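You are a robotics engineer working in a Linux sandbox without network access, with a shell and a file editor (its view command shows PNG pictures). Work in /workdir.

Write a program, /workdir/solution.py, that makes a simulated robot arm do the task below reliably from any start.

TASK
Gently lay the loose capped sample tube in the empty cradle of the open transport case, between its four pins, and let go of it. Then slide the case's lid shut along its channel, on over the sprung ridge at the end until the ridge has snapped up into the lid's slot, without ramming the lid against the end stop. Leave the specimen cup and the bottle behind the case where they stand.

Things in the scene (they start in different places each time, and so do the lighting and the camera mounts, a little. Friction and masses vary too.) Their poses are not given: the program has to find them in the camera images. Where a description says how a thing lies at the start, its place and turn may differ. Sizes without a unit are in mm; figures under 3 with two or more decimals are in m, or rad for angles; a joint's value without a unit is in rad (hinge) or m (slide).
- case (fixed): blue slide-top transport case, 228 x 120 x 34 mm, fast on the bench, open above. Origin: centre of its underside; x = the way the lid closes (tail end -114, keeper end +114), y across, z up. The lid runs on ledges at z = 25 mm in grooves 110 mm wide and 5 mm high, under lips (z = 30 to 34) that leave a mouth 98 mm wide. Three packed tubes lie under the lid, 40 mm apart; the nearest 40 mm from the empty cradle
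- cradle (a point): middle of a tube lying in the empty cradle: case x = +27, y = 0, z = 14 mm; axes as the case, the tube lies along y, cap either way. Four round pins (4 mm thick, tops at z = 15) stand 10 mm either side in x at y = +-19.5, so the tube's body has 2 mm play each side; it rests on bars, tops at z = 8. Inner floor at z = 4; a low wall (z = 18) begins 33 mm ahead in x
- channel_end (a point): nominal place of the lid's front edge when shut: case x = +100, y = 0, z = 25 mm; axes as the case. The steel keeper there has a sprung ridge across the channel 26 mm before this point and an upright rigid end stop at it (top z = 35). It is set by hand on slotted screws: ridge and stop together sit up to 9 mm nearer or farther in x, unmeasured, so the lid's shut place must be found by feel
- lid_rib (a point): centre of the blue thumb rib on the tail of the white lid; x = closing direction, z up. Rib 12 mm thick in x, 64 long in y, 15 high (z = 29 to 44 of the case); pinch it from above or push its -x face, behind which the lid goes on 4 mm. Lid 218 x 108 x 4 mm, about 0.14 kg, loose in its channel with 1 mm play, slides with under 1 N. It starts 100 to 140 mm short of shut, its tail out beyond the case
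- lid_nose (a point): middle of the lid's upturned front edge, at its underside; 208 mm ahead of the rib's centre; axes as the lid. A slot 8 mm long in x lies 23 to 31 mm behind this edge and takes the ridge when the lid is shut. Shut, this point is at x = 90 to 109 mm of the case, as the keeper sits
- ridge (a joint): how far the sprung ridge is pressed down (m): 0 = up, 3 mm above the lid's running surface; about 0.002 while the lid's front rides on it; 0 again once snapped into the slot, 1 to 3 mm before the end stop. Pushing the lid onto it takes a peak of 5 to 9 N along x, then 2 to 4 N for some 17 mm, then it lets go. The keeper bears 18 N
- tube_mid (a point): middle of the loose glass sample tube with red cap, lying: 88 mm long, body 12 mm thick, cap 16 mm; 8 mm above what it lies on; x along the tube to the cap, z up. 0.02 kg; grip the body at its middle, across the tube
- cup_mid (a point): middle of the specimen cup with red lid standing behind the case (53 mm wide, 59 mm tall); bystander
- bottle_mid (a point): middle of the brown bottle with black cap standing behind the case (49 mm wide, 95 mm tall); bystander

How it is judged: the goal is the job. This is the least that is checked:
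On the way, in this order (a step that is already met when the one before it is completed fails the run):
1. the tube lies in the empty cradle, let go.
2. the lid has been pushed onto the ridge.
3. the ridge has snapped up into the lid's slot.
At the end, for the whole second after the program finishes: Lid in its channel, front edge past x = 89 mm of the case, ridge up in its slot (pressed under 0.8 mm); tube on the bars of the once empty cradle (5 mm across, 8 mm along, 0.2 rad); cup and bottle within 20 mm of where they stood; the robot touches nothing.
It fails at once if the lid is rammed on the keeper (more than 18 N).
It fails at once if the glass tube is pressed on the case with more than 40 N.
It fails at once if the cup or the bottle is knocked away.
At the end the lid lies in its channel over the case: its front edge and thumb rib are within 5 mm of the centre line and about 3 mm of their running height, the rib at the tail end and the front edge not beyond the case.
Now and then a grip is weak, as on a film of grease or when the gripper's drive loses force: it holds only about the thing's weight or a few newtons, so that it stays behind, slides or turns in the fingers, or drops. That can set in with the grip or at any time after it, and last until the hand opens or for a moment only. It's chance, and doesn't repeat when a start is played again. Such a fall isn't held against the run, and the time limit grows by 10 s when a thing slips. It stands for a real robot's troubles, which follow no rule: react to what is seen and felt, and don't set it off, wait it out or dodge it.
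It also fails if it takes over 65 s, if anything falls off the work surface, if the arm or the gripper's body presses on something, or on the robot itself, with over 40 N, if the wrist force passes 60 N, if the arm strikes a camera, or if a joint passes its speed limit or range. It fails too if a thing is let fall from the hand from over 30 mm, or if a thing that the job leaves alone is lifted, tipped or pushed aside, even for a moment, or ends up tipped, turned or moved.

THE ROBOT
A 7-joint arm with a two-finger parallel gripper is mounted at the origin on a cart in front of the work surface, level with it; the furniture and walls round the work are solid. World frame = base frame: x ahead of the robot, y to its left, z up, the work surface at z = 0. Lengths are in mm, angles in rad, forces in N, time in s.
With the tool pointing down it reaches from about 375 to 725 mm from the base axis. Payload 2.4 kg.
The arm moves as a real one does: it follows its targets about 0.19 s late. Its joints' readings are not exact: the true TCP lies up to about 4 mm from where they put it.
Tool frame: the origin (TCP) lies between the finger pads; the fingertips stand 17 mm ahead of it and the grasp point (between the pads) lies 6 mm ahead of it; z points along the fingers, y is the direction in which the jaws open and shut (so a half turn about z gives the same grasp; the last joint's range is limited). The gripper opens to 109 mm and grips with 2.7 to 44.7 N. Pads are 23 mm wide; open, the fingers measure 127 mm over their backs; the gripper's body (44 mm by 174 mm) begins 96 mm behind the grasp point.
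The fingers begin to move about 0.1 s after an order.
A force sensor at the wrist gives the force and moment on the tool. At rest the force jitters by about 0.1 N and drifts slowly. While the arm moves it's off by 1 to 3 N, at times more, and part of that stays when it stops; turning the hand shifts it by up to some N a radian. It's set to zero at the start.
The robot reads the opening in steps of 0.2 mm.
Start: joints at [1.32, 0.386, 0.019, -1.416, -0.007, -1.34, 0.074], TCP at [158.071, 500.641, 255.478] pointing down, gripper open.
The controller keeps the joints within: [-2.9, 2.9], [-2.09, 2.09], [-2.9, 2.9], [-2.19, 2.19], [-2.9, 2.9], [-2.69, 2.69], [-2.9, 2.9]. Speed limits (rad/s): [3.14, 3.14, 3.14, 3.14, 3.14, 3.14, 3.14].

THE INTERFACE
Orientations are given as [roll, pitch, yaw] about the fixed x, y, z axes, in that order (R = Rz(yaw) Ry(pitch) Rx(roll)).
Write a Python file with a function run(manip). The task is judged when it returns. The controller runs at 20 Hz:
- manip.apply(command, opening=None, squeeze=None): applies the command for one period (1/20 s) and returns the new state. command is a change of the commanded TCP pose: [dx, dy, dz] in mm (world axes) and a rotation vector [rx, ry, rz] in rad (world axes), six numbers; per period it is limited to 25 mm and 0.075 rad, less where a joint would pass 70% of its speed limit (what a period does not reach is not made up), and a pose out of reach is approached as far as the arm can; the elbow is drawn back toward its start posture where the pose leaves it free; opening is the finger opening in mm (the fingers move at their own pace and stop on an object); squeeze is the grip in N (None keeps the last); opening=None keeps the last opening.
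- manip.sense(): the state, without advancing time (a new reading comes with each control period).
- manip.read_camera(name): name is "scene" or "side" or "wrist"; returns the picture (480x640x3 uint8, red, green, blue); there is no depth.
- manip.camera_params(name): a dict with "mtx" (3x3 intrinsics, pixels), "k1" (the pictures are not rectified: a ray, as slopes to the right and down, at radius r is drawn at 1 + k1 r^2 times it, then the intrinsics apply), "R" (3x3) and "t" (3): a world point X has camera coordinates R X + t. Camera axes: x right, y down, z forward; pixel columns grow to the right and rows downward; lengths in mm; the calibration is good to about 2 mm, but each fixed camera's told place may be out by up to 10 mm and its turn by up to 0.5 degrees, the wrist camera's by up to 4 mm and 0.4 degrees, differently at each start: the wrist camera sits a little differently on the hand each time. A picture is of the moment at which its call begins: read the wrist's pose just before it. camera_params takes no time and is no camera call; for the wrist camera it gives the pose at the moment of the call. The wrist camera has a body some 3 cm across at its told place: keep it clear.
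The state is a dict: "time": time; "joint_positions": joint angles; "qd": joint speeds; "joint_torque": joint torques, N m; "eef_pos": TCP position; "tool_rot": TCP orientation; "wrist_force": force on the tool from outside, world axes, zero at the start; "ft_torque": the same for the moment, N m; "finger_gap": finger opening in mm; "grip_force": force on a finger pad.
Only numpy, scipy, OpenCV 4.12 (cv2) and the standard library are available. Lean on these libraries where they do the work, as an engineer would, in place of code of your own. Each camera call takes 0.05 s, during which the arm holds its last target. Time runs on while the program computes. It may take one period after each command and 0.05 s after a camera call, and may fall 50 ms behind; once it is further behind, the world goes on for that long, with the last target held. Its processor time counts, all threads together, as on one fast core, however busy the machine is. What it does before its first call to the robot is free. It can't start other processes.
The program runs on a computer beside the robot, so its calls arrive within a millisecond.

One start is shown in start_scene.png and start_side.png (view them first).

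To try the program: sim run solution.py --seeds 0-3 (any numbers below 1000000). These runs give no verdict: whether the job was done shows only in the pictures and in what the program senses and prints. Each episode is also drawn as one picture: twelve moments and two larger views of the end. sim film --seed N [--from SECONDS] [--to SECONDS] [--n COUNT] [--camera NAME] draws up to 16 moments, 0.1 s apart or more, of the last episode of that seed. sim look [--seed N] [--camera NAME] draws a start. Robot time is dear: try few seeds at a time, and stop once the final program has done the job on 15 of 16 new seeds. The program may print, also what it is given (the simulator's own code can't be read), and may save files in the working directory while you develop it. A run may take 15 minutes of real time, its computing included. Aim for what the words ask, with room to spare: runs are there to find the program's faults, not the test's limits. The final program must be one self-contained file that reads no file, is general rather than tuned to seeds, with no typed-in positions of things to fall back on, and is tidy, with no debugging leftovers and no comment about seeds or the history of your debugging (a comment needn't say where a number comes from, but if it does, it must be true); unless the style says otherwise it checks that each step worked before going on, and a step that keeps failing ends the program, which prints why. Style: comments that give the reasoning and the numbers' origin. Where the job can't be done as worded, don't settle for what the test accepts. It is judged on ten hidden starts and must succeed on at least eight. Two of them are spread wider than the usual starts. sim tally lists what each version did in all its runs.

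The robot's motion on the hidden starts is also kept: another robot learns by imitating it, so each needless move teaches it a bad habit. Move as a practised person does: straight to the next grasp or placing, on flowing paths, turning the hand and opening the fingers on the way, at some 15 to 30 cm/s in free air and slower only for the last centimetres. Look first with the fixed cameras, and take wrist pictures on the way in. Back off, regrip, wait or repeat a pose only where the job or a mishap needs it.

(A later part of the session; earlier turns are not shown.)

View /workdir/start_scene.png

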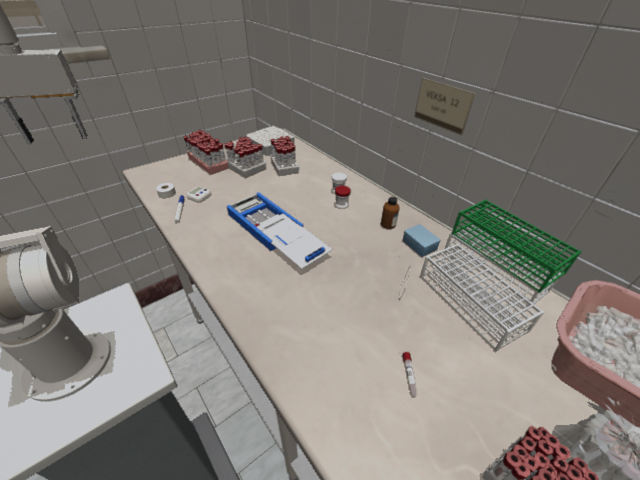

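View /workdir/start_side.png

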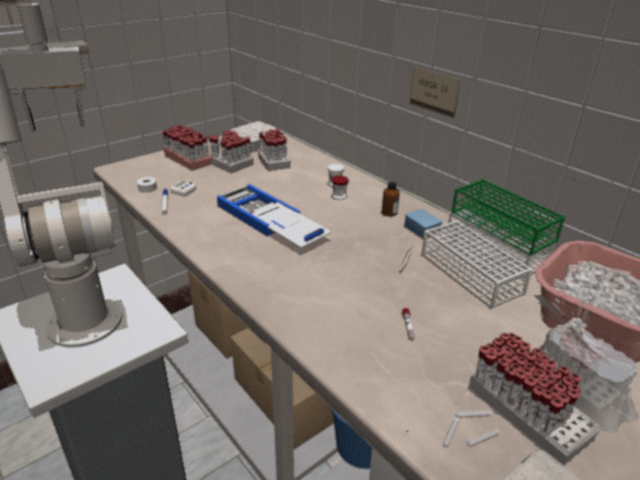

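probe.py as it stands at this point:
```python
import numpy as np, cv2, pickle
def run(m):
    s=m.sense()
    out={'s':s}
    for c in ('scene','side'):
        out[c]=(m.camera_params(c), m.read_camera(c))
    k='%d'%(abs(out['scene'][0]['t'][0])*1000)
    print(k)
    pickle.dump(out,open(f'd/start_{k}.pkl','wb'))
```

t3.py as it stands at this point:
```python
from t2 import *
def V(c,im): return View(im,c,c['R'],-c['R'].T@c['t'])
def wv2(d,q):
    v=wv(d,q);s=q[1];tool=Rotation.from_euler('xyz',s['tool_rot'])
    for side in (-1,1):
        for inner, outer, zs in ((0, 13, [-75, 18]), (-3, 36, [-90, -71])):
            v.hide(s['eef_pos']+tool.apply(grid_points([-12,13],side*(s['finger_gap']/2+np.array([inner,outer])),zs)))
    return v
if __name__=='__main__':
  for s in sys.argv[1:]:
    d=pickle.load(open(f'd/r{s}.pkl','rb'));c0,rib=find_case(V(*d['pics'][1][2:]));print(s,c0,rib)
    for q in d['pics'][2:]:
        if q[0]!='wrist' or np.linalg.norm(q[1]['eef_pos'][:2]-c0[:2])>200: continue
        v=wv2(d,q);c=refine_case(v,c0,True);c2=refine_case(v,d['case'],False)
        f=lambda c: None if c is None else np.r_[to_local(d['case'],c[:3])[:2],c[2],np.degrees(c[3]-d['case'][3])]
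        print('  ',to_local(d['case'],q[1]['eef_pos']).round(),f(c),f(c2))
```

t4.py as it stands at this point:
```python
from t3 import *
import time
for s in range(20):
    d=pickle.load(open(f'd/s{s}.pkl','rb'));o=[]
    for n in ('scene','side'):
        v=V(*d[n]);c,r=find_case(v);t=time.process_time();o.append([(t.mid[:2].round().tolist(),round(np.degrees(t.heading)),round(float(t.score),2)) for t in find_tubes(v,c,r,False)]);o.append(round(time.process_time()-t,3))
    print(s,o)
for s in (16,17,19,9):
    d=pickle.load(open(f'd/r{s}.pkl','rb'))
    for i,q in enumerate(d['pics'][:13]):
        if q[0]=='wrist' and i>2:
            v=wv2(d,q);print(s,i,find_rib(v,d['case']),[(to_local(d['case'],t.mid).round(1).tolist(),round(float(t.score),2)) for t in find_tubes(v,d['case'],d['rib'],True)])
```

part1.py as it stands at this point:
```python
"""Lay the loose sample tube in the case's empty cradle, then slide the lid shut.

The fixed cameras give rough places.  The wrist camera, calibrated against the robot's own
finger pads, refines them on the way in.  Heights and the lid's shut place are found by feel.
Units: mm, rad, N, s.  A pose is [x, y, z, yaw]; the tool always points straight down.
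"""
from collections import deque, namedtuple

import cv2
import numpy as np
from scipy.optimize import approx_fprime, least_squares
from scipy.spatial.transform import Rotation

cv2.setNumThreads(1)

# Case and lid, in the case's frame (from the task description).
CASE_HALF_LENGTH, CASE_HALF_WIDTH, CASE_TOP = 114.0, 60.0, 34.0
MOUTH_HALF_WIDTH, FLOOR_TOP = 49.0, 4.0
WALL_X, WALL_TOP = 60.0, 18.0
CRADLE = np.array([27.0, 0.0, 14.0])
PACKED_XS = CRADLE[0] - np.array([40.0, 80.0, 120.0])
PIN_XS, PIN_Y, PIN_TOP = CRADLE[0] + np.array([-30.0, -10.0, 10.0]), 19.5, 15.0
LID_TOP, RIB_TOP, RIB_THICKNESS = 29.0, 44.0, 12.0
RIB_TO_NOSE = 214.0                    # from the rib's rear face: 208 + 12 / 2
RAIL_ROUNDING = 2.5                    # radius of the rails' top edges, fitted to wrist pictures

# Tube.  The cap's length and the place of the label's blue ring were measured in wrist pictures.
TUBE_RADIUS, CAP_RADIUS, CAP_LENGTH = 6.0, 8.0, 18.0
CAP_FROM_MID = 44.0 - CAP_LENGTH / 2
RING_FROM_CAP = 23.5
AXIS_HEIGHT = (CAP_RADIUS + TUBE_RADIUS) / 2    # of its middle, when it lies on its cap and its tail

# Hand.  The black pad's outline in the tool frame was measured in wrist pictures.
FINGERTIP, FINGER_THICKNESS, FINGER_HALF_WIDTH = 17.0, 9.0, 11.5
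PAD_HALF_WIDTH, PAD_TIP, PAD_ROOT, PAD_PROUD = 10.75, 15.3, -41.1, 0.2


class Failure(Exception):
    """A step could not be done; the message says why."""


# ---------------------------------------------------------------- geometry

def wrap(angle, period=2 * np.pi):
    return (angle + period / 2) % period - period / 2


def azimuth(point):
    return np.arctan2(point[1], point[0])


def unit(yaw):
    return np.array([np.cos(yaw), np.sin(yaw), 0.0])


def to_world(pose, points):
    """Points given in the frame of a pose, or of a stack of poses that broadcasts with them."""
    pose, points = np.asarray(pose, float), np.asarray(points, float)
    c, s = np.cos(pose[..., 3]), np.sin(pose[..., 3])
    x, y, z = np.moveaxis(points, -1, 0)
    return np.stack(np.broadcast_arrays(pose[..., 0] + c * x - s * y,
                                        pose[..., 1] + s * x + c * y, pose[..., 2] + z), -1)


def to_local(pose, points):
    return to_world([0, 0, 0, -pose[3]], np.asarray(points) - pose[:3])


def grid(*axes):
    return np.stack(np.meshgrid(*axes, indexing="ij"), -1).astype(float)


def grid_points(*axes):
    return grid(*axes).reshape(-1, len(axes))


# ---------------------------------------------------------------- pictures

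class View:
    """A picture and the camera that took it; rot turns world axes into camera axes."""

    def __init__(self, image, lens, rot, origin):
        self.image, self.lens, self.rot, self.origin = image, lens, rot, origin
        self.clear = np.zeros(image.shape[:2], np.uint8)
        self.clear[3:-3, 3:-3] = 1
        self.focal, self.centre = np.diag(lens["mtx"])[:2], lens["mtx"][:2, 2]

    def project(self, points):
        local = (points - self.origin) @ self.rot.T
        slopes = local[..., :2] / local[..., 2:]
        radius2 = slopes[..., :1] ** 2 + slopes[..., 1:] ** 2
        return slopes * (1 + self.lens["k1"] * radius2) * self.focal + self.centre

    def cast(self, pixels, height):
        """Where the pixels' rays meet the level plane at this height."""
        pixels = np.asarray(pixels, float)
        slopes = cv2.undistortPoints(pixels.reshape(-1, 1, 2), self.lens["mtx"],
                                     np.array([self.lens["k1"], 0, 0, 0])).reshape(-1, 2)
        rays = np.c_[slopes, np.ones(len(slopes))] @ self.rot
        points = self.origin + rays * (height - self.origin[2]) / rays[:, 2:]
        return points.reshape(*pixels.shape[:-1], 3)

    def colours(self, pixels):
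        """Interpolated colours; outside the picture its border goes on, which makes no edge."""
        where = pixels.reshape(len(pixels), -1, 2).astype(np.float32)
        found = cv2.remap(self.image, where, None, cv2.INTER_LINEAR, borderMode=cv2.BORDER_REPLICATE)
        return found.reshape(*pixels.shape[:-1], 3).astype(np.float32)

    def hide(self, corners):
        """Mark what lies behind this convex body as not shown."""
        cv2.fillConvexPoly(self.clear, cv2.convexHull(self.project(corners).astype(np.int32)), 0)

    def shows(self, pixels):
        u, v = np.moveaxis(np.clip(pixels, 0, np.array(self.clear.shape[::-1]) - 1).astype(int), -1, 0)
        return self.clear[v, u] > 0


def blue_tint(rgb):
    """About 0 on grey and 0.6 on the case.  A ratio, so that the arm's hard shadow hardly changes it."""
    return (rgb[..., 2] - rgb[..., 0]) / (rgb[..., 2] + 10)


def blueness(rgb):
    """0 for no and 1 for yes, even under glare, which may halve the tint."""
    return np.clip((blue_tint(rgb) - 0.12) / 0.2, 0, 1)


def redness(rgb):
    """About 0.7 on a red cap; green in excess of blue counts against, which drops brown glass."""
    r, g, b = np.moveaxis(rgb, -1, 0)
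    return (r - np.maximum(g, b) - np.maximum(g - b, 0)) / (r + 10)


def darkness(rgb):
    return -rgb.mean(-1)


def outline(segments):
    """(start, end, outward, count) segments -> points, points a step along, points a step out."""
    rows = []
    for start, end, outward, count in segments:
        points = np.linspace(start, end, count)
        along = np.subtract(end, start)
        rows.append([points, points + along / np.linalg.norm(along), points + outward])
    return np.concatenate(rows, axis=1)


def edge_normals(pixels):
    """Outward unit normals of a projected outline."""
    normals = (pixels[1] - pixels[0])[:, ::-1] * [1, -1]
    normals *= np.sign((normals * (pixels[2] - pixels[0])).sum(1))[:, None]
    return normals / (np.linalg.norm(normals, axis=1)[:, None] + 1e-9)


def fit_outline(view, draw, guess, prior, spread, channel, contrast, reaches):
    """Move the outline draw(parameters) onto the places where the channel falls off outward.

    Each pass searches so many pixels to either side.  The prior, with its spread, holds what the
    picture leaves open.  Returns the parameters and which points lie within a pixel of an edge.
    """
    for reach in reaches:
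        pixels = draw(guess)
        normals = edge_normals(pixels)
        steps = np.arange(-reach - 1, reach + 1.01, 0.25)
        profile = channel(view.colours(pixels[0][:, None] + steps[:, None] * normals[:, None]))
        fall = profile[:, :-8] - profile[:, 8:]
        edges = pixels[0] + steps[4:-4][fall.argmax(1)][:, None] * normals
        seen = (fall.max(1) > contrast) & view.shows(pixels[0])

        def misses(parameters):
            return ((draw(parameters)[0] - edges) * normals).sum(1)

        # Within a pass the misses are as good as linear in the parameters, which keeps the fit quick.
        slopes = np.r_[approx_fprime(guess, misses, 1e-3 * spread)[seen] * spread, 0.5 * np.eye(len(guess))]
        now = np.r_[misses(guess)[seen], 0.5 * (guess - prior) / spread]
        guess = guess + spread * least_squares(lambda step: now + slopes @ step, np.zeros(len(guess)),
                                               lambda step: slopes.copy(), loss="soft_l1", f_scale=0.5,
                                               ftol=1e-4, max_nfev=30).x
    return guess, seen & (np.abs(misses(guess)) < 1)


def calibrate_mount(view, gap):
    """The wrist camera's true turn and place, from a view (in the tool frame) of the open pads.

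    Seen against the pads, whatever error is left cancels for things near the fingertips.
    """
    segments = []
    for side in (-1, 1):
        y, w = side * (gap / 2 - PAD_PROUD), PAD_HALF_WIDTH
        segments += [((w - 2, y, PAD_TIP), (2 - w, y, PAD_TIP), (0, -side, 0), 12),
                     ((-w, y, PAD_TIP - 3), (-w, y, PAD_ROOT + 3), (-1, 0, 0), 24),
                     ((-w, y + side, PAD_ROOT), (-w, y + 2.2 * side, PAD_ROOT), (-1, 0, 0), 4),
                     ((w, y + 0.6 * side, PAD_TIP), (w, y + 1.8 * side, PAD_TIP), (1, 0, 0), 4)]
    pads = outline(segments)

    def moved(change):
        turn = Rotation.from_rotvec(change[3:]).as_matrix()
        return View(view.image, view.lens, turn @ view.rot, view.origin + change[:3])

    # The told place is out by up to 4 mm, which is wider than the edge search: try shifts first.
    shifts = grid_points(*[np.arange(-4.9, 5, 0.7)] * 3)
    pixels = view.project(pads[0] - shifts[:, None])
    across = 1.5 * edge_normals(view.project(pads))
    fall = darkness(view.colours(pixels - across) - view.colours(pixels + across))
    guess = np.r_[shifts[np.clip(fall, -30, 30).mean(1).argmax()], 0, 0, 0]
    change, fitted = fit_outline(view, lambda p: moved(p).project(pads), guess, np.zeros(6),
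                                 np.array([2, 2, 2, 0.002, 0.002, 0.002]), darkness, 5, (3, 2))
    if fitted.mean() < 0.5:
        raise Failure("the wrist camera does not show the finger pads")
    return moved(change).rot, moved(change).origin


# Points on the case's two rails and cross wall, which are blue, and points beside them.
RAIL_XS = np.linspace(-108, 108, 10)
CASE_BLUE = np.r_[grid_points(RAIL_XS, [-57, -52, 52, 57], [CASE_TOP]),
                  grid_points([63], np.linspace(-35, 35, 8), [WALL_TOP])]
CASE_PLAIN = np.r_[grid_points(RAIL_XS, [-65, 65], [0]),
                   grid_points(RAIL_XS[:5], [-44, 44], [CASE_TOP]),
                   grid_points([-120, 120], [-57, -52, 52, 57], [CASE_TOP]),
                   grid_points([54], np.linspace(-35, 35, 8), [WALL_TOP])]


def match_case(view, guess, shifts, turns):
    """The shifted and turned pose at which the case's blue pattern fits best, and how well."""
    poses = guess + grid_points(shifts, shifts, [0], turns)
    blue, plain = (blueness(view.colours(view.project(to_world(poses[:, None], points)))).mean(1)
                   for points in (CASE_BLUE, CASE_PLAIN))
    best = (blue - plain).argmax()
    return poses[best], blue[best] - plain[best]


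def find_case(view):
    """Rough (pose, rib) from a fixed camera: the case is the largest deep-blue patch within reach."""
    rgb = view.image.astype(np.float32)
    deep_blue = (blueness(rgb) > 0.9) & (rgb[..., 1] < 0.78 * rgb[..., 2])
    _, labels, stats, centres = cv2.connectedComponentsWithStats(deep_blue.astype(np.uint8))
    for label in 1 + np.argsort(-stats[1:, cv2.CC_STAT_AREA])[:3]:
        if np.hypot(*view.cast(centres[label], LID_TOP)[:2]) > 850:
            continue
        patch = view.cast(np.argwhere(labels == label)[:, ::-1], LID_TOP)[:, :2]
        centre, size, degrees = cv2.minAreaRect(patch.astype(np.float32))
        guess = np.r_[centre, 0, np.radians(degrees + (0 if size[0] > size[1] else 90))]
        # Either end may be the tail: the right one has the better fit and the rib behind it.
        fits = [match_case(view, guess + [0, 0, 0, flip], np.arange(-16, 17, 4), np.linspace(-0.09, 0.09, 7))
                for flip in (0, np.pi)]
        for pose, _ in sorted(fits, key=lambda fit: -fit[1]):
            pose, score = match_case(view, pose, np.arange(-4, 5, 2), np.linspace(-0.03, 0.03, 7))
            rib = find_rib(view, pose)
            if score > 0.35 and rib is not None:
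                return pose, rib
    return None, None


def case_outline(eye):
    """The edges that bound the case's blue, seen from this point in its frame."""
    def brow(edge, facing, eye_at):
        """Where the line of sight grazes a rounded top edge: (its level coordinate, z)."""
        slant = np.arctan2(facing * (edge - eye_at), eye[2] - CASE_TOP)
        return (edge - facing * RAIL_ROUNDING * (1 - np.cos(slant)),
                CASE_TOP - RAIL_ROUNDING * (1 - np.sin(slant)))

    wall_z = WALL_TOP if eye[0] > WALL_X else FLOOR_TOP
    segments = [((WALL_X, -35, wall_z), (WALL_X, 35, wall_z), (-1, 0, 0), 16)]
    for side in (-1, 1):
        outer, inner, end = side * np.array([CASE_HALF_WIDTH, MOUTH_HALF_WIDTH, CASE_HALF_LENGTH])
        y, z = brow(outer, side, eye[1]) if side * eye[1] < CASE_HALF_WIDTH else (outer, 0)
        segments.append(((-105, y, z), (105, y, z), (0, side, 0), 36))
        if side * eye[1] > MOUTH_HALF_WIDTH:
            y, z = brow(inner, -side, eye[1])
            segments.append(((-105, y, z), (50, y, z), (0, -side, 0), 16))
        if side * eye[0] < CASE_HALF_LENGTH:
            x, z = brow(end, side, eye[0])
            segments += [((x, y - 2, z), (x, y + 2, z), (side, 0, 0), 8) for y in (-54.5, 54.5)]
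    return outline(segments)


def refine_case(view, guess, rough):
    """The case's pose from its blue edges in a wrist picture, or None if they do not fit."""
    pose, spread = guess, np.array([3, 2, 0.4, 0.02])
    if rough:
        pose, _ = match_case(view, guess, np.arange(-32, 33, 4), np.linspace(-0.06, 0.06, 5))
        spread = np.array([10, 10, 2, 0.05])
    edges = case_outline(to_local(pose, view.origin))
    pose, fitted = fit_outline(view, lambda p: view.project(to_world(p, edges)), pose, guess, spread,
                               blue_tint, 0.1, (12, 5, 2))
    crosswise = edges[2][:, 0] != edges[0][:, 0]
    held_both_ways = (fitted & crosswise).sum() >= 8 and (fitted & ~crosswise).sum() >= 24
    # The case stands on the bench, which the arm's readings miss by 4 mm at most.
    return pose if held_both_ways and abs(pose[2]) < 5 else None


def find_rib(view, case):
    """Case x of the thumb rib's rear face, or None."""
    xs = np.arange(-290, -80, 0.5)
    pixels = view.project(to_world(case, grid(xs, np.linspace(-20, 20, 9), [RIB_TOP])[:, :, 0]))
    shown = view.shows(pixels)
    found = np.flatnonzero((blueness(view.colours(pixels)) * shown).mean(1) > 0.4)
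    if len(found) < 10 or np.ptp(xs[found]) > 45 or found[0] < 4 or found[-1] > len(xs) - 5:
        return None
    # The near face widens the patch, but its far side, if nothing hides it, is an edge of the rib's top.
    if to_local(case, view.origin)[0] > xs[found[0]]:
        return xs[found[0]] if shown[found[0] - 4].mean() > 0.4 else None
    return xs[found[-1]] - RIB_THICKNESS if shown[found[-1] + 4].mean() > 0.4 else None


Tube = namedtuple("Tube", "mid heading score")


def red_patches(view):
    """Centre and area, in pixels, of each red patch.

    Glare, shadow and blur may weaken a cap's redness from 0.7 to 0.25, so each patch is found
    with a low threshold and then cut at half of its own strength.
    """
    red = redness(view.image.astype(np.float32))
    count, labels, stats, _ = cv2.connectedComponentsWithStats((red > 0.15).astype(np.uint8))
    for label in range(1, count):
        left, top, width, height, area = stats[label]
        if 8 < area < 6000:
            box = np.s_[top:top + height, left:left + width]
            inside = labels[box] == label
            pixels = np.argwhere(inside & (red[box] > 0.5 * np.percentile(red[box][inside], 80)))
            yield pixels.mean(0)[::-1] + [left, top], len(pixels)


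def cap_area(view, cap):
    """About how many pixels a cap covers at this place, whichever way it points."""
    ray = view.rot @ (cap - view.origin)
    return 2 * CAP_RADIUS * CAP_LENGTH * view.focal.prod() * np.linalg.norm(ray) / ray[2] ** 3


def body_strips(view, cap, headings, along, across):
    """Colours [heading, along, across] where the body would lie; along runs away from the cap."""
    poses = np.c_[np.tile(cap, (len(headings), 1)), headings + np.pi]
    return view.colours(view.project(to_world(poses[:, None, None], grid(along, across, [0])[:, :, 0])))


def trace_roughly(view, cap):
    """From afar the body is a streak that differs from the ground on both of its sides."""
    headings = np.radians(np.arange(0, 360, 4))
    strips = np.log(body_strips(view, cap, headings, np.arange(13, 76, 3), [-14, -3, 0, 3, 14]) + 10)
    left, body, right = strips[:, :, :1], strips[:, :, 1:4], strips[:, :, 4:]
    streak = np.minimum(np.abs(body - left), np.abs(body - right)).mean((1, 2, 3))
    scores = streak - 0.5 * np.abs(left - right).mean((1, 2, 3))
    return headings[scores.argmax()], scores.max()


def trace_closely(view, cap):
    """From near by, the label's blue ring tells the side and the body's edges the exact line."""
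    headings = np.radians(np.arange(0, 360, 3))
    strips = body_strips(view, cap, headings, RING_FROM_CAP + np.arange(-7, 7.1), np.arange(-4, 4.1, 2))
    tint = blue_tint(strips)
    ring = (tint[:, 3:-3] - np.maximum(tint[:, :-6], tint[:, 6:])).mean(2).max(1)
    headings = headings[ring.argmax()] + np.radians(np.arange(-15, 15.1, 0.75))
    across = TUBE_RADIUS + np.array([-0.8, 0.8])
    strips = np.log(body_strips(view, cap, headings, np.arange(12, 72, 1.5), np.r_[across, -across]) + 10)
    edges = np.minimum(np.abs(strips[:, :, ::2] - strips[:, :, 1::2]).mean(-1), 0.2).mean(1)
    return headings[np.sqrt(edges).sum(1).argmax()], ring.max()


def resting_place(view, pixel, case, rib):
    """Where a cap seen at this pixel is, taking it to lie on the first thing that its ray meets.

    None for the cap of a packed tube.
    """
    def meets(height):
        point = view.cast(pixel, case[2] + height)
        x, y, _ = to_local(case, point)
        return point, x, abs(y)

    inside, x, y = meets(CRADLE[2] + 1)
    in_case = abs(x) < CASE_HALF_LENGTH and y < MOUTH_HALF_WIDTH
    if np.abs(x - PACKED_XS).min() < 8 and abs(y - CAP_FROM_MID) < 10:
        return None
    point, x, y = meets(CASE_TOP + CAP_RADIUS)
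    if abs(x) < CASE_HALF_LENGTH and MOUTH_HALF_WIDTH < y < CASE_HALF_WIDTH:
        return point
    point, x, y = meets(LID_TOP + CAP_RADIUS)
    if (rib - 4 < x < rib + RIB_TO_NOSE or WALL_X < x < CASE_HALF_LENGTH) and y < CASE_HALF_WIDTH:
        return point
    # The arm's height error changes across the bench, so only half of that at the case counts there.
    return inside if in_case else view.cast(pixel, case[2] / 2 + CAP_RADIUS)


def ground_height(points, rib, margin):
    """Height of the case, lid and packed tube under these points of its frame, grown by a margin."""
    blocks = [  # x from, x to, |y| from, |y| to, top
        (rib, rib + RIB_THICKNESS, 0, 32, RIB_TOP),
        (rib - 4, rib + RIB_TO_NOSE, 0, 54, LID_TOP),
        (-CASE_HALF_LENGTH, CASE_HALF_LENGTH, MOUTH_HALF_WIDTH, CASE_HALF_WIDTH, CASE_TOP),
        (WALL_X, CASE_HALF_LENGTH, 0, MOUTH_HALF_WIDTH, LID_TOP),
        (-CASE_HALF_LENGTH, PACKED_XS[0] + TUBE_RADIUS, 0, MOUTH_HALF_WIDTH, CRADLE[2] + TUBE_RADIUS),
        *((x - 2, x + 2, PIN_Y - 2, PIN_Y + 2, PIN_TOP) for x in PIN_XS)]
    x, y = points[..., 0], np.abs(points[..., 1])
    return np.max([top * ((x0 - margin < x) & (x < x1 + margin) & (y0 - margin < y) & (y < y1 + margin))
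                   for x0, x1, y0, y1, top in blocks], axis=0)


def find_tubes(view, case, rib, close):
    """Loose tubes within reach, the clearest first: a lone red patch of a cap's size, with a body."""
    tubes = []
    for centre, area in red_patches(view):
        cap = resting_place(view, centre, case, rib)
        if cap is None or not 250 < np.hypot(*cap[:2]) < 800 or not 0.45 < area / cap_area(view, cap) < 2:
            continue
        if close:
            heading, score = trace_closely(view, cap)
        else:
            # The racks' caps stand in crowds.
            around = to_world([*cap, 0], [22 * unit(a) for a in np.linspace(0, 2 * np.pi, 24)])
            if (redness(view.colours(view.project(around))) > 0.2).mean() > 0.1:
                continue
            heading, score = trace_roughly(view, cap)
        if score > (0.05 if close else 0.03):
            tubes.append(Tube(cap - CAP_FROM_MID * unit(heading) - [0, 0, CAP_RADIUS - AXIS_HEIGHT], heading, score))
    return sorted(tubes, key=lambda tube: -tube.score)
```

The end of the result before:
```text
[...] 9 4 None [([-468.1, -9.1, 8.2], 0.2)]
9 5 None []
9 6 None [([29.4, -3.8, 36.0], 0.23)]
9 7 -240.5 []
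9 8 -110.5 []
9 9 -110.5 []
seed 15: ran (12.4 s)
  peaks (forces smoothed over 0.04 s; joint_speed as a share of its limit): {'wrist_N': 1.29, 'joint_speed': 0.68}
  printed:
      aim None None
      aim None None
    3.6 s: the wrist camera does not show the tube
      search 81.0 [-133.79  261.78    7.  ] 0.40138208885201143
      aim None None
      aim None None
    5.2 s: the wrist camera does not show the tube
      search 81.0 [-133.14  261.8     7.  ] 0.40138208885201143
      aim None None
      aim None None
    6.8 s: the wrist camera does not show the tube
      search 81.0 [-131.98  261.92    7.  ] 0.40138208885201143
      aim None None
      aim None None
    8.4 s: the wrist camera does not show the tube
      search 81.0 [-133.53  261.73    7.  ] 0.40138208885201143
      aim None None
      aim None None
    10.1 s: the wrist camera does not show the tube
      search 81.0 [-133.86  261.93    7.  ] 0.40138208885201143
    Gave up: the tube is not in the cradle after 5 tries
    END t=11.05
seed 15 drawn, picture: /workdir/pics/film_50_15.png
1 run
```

```bash
cd /workdir; sim run probe.py --seeds 20-59 > log.txt; python3 - <<'E'
import re,os
t=open('/workdir/log.txt').read()
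for s,k in re.findall(r'seed (\d+):.*?printed:\s+(\d+)',t,re.S): os.rename(f'/workdir/d/start_{k}.pkl',f'/workdir/d/s{s}.pkl')
E
cat > t5.py <<'E'
from t3 import *
for s in range(60):
    d=pickle.load(open(f'd/s{s}.pkl','rb'));o=[]
    for n in ('scene','side'):
        v=V(*d[n]);c,r=find_case(v)
        if c is None: o.append('NOCASE');continue
        o.append((c[[0,1,3]].round(2).tolist(),float(r)) if n=='scene' else np.abs(c-c0).round(2)[[0,1,3]].tolist());c0=c
        for t in find_tubes(v,c,r,False):
            cap=t.mid+35*unit(t.heading);ar=v.colours(v.project(to_world([*cap,0],[22*unit(a) for a in np.linspace(0,2*np.pi,24)]))).mean(-1)
            o.append((n[:2],t.mid[:2].round().tolist(),round(np.degrees(t.heading)),round(float(t.score),2),round(float(np.subtract(*np.percentile(ar,[75,25]))/np.median(ar)),2),round(float(redness(v.colours(v.project(cap[None])))[0]),2)))
    print(s,*o)
E
python3 t5.py
```

```text
0 ([503.44, 53.06, 1.34], -233.5) ('sc', [549.0, -390.0], 64, 0.15, 0.02, 0.42) [19.22, 23.14, 0.05]
1 ([480.93, 228.31, 1.82], -224.0) ('sc', [615.0, -237.0], 24, 0.09, 0.03, 0.67) [7.22, 19.02, 0.03]
2 ([512.83, 11.83, 1.39], -231.5) ('sc', [487.0, -259.0], 332, 0.32, 0.03, 0.63) [17.41, 4.3, 0.05] ('si', [508.0, -245.0], 320, 0.24, 0.11, 0.69)
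3 ([445.92, 75.6, 1.64], -218.0) ('sc', [536.0, -332.0], 260, 0.17, 0.03, 0.63) [1.32, 8.05, 0.04] ('si', [537.0, -336.0], 264, 0.13, 0.03, 0.6)
4 ([544.82, 71.49, 1.41], -222.0) ('sc', [558.0, -273.0], 300, 0.15, 0.01, 0.47) [4.89, 14.81, 0.0] ('si', [552.0, -282.0], 304, 0.08, 0.08, 0.48)
5 ([506.08, 202.16, 1.52], -233.5) ('sc', [527.0, -239.0], 308, 0.19, 0.01, 0.67) [2.69, 14.2, 0.0] ('si', [524.0, -235.0], 316, 0.15, 0.04, 0.68)
6 ([626.58, 168.72, 1.56], -227.0) ('sc', [511.0, -233.0], 244, 0.09, 0.03, 0.45) [12.46, 12.99, 0.06] ('si', [478.0, -286.0], 48, 0.17, 0.06, 0.53) ('si', [759.0, -65.0], 64, 0.04, 0.79, 0.11)
7 ([619.21, 177.07, 1.46], -222.0) ('sc', [407.0, -245.0], 44, 0.1, 0.01, 0.49) [0.65, 21.08, 0.02]
8 ([639.55, 211.44, 1.75], -238.0) ('sc', [583.0, -320.0], 172, 0.16, 0.03, 0.44) [11.99, 18.2, 0.0] ('si', [572.0, -336.0], 164, 0.14, 0.04, 0.44)
9 ([454.82, 187.69, 1.75], -241.0) ('sc', [530.0, -271.0], 100, 0.27, 0.01, 0.65) [9.81, 2.76, 0.04] ('si', [519.0, -272.0], 96, 0.14, 0.05, 0.45)
10 ([587.68, 45.81, 1.43], -235.0) ('sc', [443.0, -358.0], 340, 0.11, 0.01, 0.5) [5.98, 10.51, 0.03] ('si', [437.0, -353.0], 344, 0.12, 0.02, 0.46)
11 ([482.54, 181.02, 1.35], -209.0) ('sc', [378.0, -413.0], 328, 0.15, 0.04, 0.62) [21.12, 18.95, 0.02] ('si', [393.0, -407.0], 340, 0.06, 0.11, 0.32)
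12 ([613.05, 207.74, 1.41], -230.0) ('sc', [423.0, -388.0], 116, 0.2, 0.01, 0.65) [11.22, 14.4, 0.02] ('si', [414.0, -378.0], 112, 0.24, 0.02, 0.65)
13 ([549.04, 53.03, 1.49], -219.5) ('sc', [581.0, -307.0], 84, 0.22, 0.02, 0.63) [1.99, 2.02, 0.04] ('si', [576.0, -309.0], 80, 0.13, 0.03, 0.63)
14 ([631.28, 136.65, 1.79], -234.5) ('sc', [463.0, -444.0], 264, 0.11, 0.01, 0.43) [6.94, 9.01, 0.03] ('si', [461.0, -451.0], 264, 0.14, 0.02, 0.67)
15 ([557.44, 92.39, 1.34], -228.0) ('sc', [272.0, 21.0], 100, 0.37, 0.65, 0.22) ('sc', [541.0, -343.0], 144, 0.14, 0.03, 0.65) [9.53, 8.84, 0.03] ('si', [535.0, -342.0], 140, 0.16, 0.04, 0.68)
16 ([570.89, 125.27, 1.52], -235.5) ('sc', [443.0, -448.0], 48, 0.24, 0.01, 0.65) [0.61, 5.17, 0.03] ('si', [450.0, -452.0], 48, 0.24, 0.02, 0.68)
17 ([571.59, 112.89, 1.48], -219.0) ('sc', [499.0, -348.0], 16, 0.1, 0.03, 0.66) [13.91, 6.84, 0.02] ('si', [489.0, -360.0], 20, 0.14, 0.04, 0.68)
18 ([459.57, 56.35, 1.36], -230.5) ('sc', [480.0, -484.0], 244, 0.11, 0.03, 0.48) [1.6, 15.11, 0.03] ('si', [482.0, -472.0], 240, 0.11, 0.04, 0.59)
19 ([434.5, 43.91, 1.38], -228.0) ('sc', [457.0, -253.0], 40, 0.1, 0.01, 0.65) [9.08, 0.89, 0.01]
20 ([425.01, 69.45, 1.63], -218.0) ('sc', [555.0, -403.0], 92, 0.13, 0.02, 0.63) [6.06, 7.73, 0.02] ('si', [554.0, -399.0], 92, 0.13, 0.05, 0.62)
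21 ([608.56, 145.68, 1.39], -224.0) ('sc', [377.0, -415.0], 144, 0.12, 0.01, 0.64) [30.93, 42.32, 0.01] ('si', [357.0, -428.0], 136, 0.18, 0.01, 0.67)
22 ([555.73, 107.87, 1.67], -238.0) ('sc', [551.0, -345.0], 272, 0.15, 0.0, 0.37) [11.85, 13.74, 0.03] ('si', [561.0, -343.0], 276, 0.11, 0.04, 0.43)
23 ([609.52, 88.56, 1.4], -224.0) ('sc', [562.0, -297.0], 64, 0.11, 0.01, 0.52) [8.14, 5.44, 0.01]
24 ([581.96, 82.36, 1.62], -215.5) ('sc', [391.0, -373.0], 212, 0.13, 0.01, 0.64) [5.39, 0.33, 0.05] ('si', [335.0, -423.0], 36, 0.17, 0.05, 0.57)
25 ([522.19, -3.83, 1.52], -231.0) ('sc', [396.0, -302.0], 44, 0.18, 0.06, 0.65) [10.03, 21.68, 0.05] ('si', [411.0, -281.0], 44, 0.18, 0.05, 0.48)
26 ([590.71, 27.02, 1.71], -227.5) ('sc', [267.0, 34.0], 100, 0.24, 0.62, 0.19) ('sc', [518.0, -458.0], 168, 0.13, 0.02, 0.63) [7.33, 1.06, 0.03] ('si', [520.0, -468.0], 164, 0.19, 0.02, 0.6)
27 ([578.46, 33.34, 1.52], -230.5) ('sc', [500.0, -190.0], 212, 0.14, 0.01, 0.65) [3.47, 12.2, 0.02] ('si', [498.0, -196.0], 212, 0.16, 0.02, 0.68)
28 ([563.11, 74.83, 1.34], -226.5) ('sc', [379.0, -202.0], 44, 0.09, 0.01, 0.44) ('sc', [226.0, 75.0], 80, 0.03, 0.46, 0.16) [8.42, 17.88, 0.04]
29 ([462.1, 90.48, 1.46], -238.0) ('sc', [601.0, -373.0], 164, 0.1, 0.03, 0.66) [12.0, 11.05, 0.0] ('si', [584.0, -369.0], 160, 0.07, 0.04, 0.44)
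30 ([560.29, 39.74, 1.67], -227.0) ('sc', [590.0, -270.0], 84, 0.17, 0.02, 0.64) [2.71, 12.94, 0.06] ('si', [586.0, -267.0], 80, 0.13, 0.04, 0.66)
31 ([447.78, 159.75, 1.58], -221.5) ('sc', [472.0, -327.0], 304, 0.23, 0.02, 0.39) [14.5, 21.49, 0.03] ('si', [457.0, -336.0], 308, 0.22, 0.03, 0.62)
32 ([419.84, 29.51, 1.51], -218.0) ('sc', [430.0, -260.0], 56, 0.06, 0.01, 0.62) [11.53, 16.47, 0.0] ('si', [440.0, -247.0], 56, 0.14, 0.04, 0.45)
33 ([446.64, 84.52, 1.46], -231.5) ('sc', [470.0, -400.0], 204, 0.14, 0.04, 0.43) [8.1, 9.72, 0.03] ('si', [403.0, -429.0], 28, 0.11, 0.09, 0.4)
34 ([472.89, 107.0, 1.68], -231.0) ('sc', [382.0, -299.0], 176, 0.12, 0.01, 0.4) [0.87, 11.99, 0.02] ('si', [383.0, -301.0], 176, 0.15, 0.04, 0.48)
35 ([545.9, 94.3, 1.85], -220.0) ('sc', [505.0, -288.0], 300, 0.15, 0.04, 0.65) [16.53, 6.6, 0.02] ('si', [489.0, -284.0], 304, 0.11, 0.05, 0.66)
36 ([530.23, 195.34, 1.55], -233.0) ('sc', [452.0, -433.0], 256, 0.2, 0.01, 0.65) [9.52, 8.84, 0.03] ('si', [451.0, -432.0], 260, 0.16, 0.05, 0.47)
37 ([622.15, 215.19, 1.71], -228.5) ('sc', [490.0, -488.0], 264, 0.13, 0.03, 0.4) [2.25, 23.98, 0.04] ('si', [489.0, -484.0], 268, 0.14, 0.05, 0.47)
38 ([617.36, -5.36, 1.67], -228.5) ('sc', [484.0, -377.0], 20, 0.18, 0.02, 0.64) [17.57, 12.37, 0.04] ('si', [502.0, -367.0], 24, 0.23, 0.03, 0.67)
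39 ([445.92, 17.15, 1.48], -220.5) ('sc', [463.0, -260.0], 148, 0.14, 0.02, 0.4) [8.87, 8.22, 0.01] ('si', [456.0, -268.0], 144, 0.14, 0.03, 0.4)
40 ([511.32, 101.14, 1.36], -230.0) ('sc', [542.0, -333.0], 236, 0.12, 0.03, 0.63) [13.87, 3.94, 0.01] ('si', [506.0, -388.0], 40, 0.21, 0.04, 0.54)
41 ([634.68, 229.58, 1.73], -242.0) ('sc', [532.0, -416.0], 144, 0.23, 0.01, 0.64) [5.36, 2.4, 0.0] ('si', [533.0, -417.0], 140, 0.11, 0.07, 0.23)
42 ([510.49, 165.12, 1.72], -232.5) ('sc', [546.0, -284.0], 40, 0.12, 0.01, 0.65) [10.0, 34.21, 0.05]
43 ([562.15, 156.35, 1.73], -248.0) ('sc', [481.0, -345.0], 232, 0.08, 0.0, 0.37) [4.54, 51.68, 0.05] ('si', [434.0, -415.0], 44, 0.14, 0.03, 0.58) ('si', [735.0, -93.0], 44, 0.06, 1.08, 0.17)
44 ([612.01, 8.47, 1.84], -232.0) ('sc', [587.0, -397.0], 80, 0.19, 0.08, 0.65) NOCASE
45 ([576.38, 45.69, 1.78], -231.5) ('sc', [264.0, 40.0], 100, 0.31, 0.27, 0.23) ('sc', [437.0, -222.0], 308, 0.12, 0.19, 0.63) [3.12, 12.24, 0.06] ('si', [437.0, -270.0], 48, 0.06, 0.33, 0.57)
46 ([469.25, 26.21, 1.66], -226.5) ('sc', [521.0, -421.0], 356, 0.11, 0.02, 0.46) [8.03, 28.47, 0.01] ('si', [534.0, -406.0], 4, 0.13, 0.02, 0.52)
47 ([576.91, 68.27, 1.41], -228.0) ('sc', [605.0, -226.0], 36, 0.11, 0.03, 0.46) [5.9, 10.88, 0.03] ('si', [601.0, -229.0], 36, 0.21, 0.06, 0.52)
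48 NOCASE [82.43, 35.5, 0.26] ('si', [474.0, -386.0], 24, 0.17, 0.05, 0.58) ('si', [732.0, -92.0], 44, 0.07, 0.5, 0.14)
49 ([435.96, 210.28, 1.66], -229.0) ('sc', [566.0, -228.0], 0, 0.16, 0.02, 0.49) [16.26, 2.97, 0.02] ('si', [582.0, -236.0], 4, 0.11, 0.03, 0.4)
50 ([541.3, 114.77, 1.81], -235.5) ('sc', [484.0, -256.0], 312, 0.2, 0.02, 0.38) [5.61, 11.35, 0.02] ('si', [476.0, -265.0], 312, 0.17, 0.08, 0.65)
51 ([647.11, -28.53, 1.47], -229.0) ('sc', [473.0, -312.0], 152, 0.22, 0.01, 0.46) [0.02, 10.13, 0.04] ('si', [472.0, -309.0], 148, 0.25, 0.05, 0.64) ('si', [770.0, -45.0], 60, 0.05, 2.12, 0.11)
52 ([525.09, 138.51, 1.35], -225.0) ('sc', [467.0, -264.0], 4, 0.03, 0.19, 0.63) [22.28, 14.74, 0.02]
53 ([422.97, 64.59, 1.81], -221.5) ('sc', [473.0, -411.0], 156, 0.13, 0.01, 0.64) [7.7, 6.3, 0.0] ('si', [477.0, -424.0], 152, 0.13, 0.04, 0.63)
54 ([432.29, 67.5, 1.63], -216.5) ('sc', [549.0, -277.0], 296, 0.18, 0.01, 0.67) [13.0, 4.15, 0.03] ('si', [537.0, -275.0], 300, 0.1, 0.06, 0.65)
55 ([593.8, 53.67, 1.45], -242.5) ('sc', [548.0, -244.0], 64, 0.18, 0.02, 0.35) [7.3, 15.83, 0.01] ('si', [551.0, -230.0], 60, 0.25, 0.15, 0.49)
56 ([632.58, 43.51, 1.73], -229.0) ('sc', [281.0, 31.0], 100, 0.3, 0.29, 0.25) ('sc', [550.0, -347.0], 280, 0.18, 0.04, 0.63) [9.37, 16.83, 0.0] ('si', [539.0, -354.0], 284, 0.1, 0.1, 0.62)
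57 ([420.42, 117.05, 1.53], -221.0) ('sc', [475.0, -414.0], 92, 0.15, 0.01, 0.64) [18.81, 29.99, 0.01] ('si', [493.0, -406.0], 88, 0.14, 0.02, 0.68)
58 ([604.54, 132.58, 1.46], -224.5) ('sc', [409.0, -310.0], 344, 0.12, 0.01, 0.65) [6.86, 17.89, 0.02] ('si', [416.0, -304.0], 348, 0.15, 0.03, 0.66)
59 ([579.91, 190.16, 1.54], -231.0) ('sc', [452.0, -409.0], 276, 0.15, 0.02, 0.49) [19.88, 17.89, 0.03] ('si', [465.0, -405.0], 276, 0.12, 0.03, 0.65)
```

```bash
cd /workdir; python3 - <<'E'
from t3 import *
o=[]
for s in (45,52,48,44,43,32):
    d=pickle.load(open(f'd/s{s}.pkl','rb'))
    o.append(np.vstack([cv2.resize(d['scene'][1][170:400,200:480,::-1],None,fx=2.2,fy=2.2,interpolation=2),cv2.resize(d['side'][1][160:360,190:470,::-1],None,fx=2.2,fy=2.2,interpolation=2)]))
cv2.imwrite('m.png',np.vstack([np.hstack(o[:3]),np.hstack(o[3:])]))
for s,n in((48,'scene'),(44,'side')):
    view=V(*pickle.load(open(f'd/s{s}.pkl','rb'))[n]);rgb=view.image.astype('f4')
    deep=(blueness(rgb) > 0.9) & (rgb[..., 1] < 0.78 * rgb[..., 2])
    _, labels, stats, centres = cv2.connectedComponentsWithStats(deep.astype(np.uint8))
    for label in 1 + np.argsort(-stats[1:, cv2.CC_STAT_AREA])[:4]:
        patch = view.cast(np.argwhere(labels == label)[:, ::-1], LID_TOP)[:, :2]
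        centre, size, degrees = cv2.minAreaRect(patch.astype(np.float32));print(stats[label],centre,size,degrees)
        guess = np.r_[centre, 0, np.radians(degrees + (0 if size[0] > size[1] else 90))]
        for f in (0,np.pi):
            p,sc=match_case(view, guess + [0, 0, 0, f], np.arange(-16, 17, 4), np.linspace(-0.09, 0.09, 7));print('  ',p,sc,find_rib(view,p))
E
```

View /workdir/m.png

```text
[226 232  58  59 741] (430.8685607910156, -12.2305908203125) (225.8506317138672, 109.3282699584961) 67.92195892333984
   [446.87  -4.23   0.     1.25] 0.19913019 None
   [446.87  -4.23   0.     4.39] 0.13017556 None
[259 220  55  39 156] (542.1784057617188, 10.164169311523438) (7.961672306060791, 221.8163299560547) 6.0344624519348145
   [530.18   2.16   0.     1.74] 0.086881146 None
   [554.18  10.16   0.     4.73] 0.027661541 None
[320 284  20  19 109] (513.3452758789062, -211.74752807617188) (64.59284210205078, 12.674736022949219) 5.366250038146973
   [ 517.35 -195.75    0.      0.  ] 0.009821429 None
   [ 517.35 -195.75    0.      3.15] 0.009821429 None
[169 198   5   7  26] (374.24395751953125, 373.4372863769531) (35.769874572753906, 11.455033302307129) 68.81262969970703
   [378.24 373.44   0.     1.2 ] 0.008195365 None
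   [378.24 373.44   0.     4.34] 0.008195365 None
[328 412  43  61 961] (207.53414916992188, -561.689208984375) (122.7336196899414, 51.38374328613281) 88.07282257080078
   [ 207.53 -557.69    0.      1.6 ] 0.00089344475 None
   [ 191.53 -577.69    0.      4.59] 0.0 None
[256 220  69  38 810] (543.7315673828125, -20.346282958984375) (239.31666564941406, 115.43323516845703) 79.05577087402344
   [559.73 -20.35   0.     1.38] 0.29340678 None
   [559.73 -20.35   0.     4.55] 0.16406909 None
[280 208  67  23 290] (646.2117309570312, 14.959403991699219) (45.866546630859375, 221.5542449951172) 14.14302921295166
   [662.21  30.96   0.     1.79] -0.054987177 None
   [662.21  30.96   0.     4.93] -0.051092263 None
[367 245  12  13  49] (667.4766845703125, -207.14805603027344) (65.79759216308594, 9.401752471923828) 12.362811088562012
   [ 663.48 -191.15    0.      0.13] 0.02049854 None
   [ 659.48 -191.15    0.      3.27] 0.029913103 None
```

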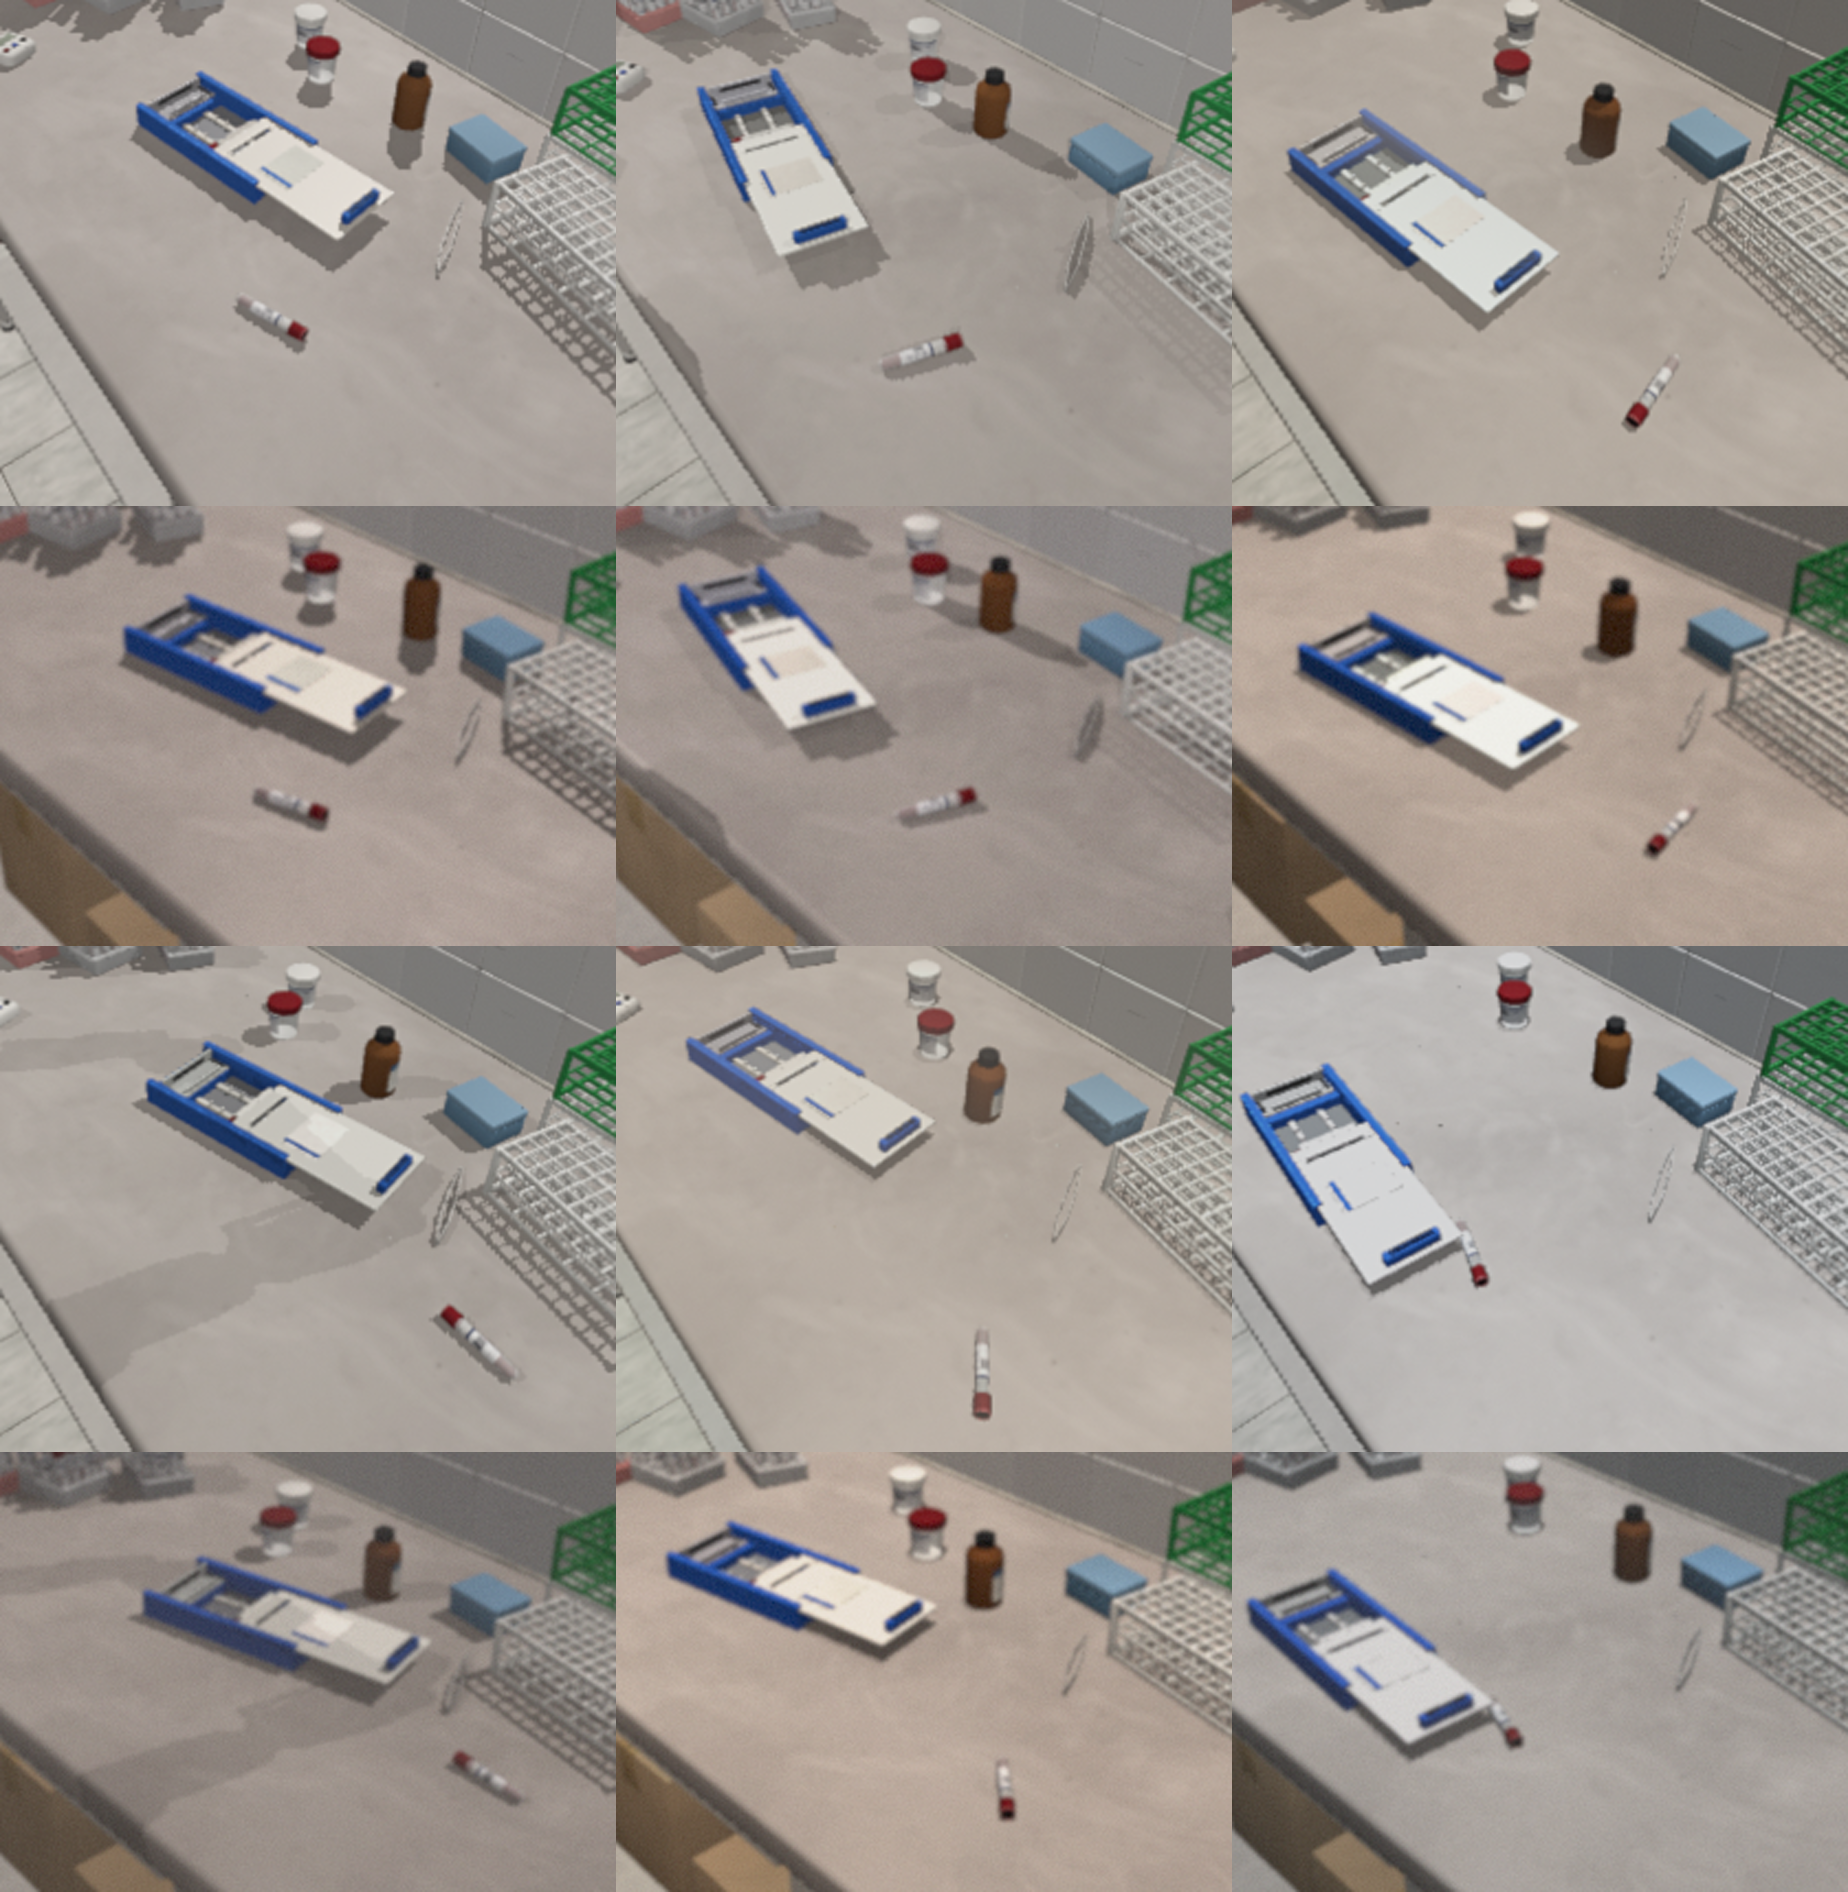

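```bash
cd /workdir; python3 - <<'E'
s=open('part1.py').read()
a=s.index("def find_case");b=s.index("def case_outline")
s=s[:a]+'''def find_case(view):
    """Rough (pose, rib) from a fixed camera, starting at the largest deep-blue patches within reach."""
    rgb = view.image.astype(np.float32)
    deep_blue = (blueness(rgb) > 0.7) & (rgb[..., 1] < 0.8 * rgb[..., 2])
    _, _, stats, centres = cv2.connectedComponentsWithStats(deep_blue.astype(np.uint8))
    centres = view.cast(centres[1 + np.argsort(-stats[1:, cv2.CC_STAT_AREA])], LID_TOP)
    for centre in centres[within_reach(centres)][:2]:
        # Glare or the keeper may cut the patch in two, so take all the blue near it.  It bunches
        # most when looked at along the rails.
        points = view.cast(np.argwhere(deep_blue)[:, ::-1], LID_TOP)
        points = points[np.linalg.norm(points - centre, axis=1) < 170]
        yaws = np.radians(np.arange(0, 180, 2))
        bunching = [(np.bincount(((points - centre) @ unit(yaw + np.pi / 2) / 6 + 30).astype(int)) ** 2).sum()
                    for yaw in yaws]
        guess = np.r_[points[:, :2].mean(0), 0, yaws[np.argmax(bunching)]]
        guess, _ = match_case(view, guess, np.arange(-60, 61, 6), [0])
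        # Either end may be the tail: the right one has the better fit and the rib behind it.
        fits = [match_case(view, guess + [0, 0, 0, flip], np.arange(-12, 13, 3), np.linspace(-0.06, 0.06, 7))
                for flip in (0, np.pi)]
        for pose, score in sorted(fits, key=lambda fit: -fit[1]):
            rib = find_rib(view, pose)
            if score > 0.35 and rib is not None:
                return pose, rib
    return None, None


'''+s[b:]
s=s.replace("def grid(*axes)",'''def within_reach(points):
    """The arm's 375 to 725 mm, widened by a tube's half length and a fixed camera's error."""
    return np.abs(np.hypot(points[..., 0], points[..., 1]) - 550) < 235


def grid(*axes)''').replace("not 250 < np.hypot(*cap[:2]) < 800","not within_reach(cap)")
open('part1.py','w').write(s)
E
cat > t6.py <<'E'
from t3 import *
import time
caps={}
for s in range(60):
    d=pickle.load(open(f'd/s{s}.pkl','rb'));cs=[]
    for n in ('scene','side'):
        v=V(*d[n]);t=time.process_time();c,r=find_case(v);t=time.process_time()-t;cs.append(c)
        if c is None: print(s,n,'NOCASE');continue
        L=[]
        for ce,a in red_patches(v):
            cap=resting_place(v,ce,c,r)
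            if cap is not None and within_reach(cap) and cap[1]<-130 and cap[0]<660 and cap[1]>-530:L.append((cap,a/cap_area(v,cap)))
        caps[s,n]=(v,L)
    e=cs[0]-cs[1]
    if abs(wrap(e[3]))>.07 or np.hypot(*e[:2])>35: print(s,e,t)
print(t,[(k,[(c.round(),round(a,2)) for c,a in L]) for k,(v,L) in caps.items() if len(L)!=1])
for n in('scene','side'):print(np.percentile([L[0][1] for k,(v,L) in caps.items() if len(L)==1 and k[1]==n],[0,10,50,90,100]))
H=np.radians(np.arange(0,360,4))
def sc(v,cap,s0,s1,w,clip,pen,mode):
    st=np.log(body_strips(v,cap,H,np.arange(s0,s1,2),[-w,-3,0,3,w])+10)
    l,b,r=st[:,:,:1],st[:,:,1:4],st[:,:,4:]
    if mode==0: x=np.minimum(np.abs(b-l),np.abs(b-r))
    elif mode==1: x=np.maximum(0,np.maximum(np.minimum(b-l,b-r),np.minimum(l-b,r-b)))
    else: x=np.maximum(0,np.maximum(np.minimum(b-l,b-r),.4*np.minimum(l-b,r-b)))
    return np.minimum(x,clip).mean((1,2,3))-pen*np.minimum(np.abs(l-r),clip).mean((1,2,3))
import itertools
res=[]
for p in itertools.product((14,20),(62,76),(10,13,17),(.08,.15,1),(0,.3),(0,1,2)):
    e=[]
    for s in range(60):
        a,b=caps[s,'scene'],caps[s,'side']
        if len(a[1])==1==len(b[1]): e.append(abs(np.degrees(wrap(H[sc(a[0],a[1][0][0],*p).argmax()]-H[sc(b[0],b[1][0][0],*p).argmax()]))))
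    e=np.array(e);res.append(((e>15).sum(),np.minimum(e,30).mean().round(1),p))
for r in sorted(res)[:12]:print(r)
E
OMP_NUM_THREADS=1 python3 t6.py
```

```text
21 [29.3 40.7  0.   0. ] 0.046147574999999996
43 [ 4.88 35.3   0.    0.  ] 0.05466954499999943
0.05365166400000021 []
[0.48 0.59 0.74 0.82 0.9 ]
[0.35 0.44 0.63 0.72 0.8 ]
(np.int64(0), np.float64(3.1), (20, 76, 17, 0.15, 0.3, 0))
(np.int64(0), np.float64(3.2), (14, 76, 17, 0.08, 0.3, 0))
(np.int64(0), np.float64(3.2), (14, 76, 17, 0.15, 0.3, 0))
(np.int64(0), np.float64(3.3), (14, 62, 17, 0.08, 0.3, 1))
(np.int64(0), np.float64(3.4), (20, 76, 17, 0.08, 0.3, 1))
(np.int64(0), np.float64(3.5), (20, 62, 17, 0.08, 0.3, 1))
(np.int64(0), np.float64(3.5), (20, 62, 17, 0.15, 0.3, 0))
(np.int64(0), np.float64(3.5), (20, 76, 17, 0.08, 0.3, 0))
(np.int64(0), np.float64(3.6), (20, 76, 17, 0.15, 0, 0))
(np.int64(0), np.float64(3.7), (14, 62, 17, 0.08, 0.3, 0))
(np.int64(0), np.float64(3.7), (20, 62, 17, 0.08, 0.3, 0))
(np.int64(0), np.float64(3.8), (20, 76, 13, 0.15, 0.3, 0))
```

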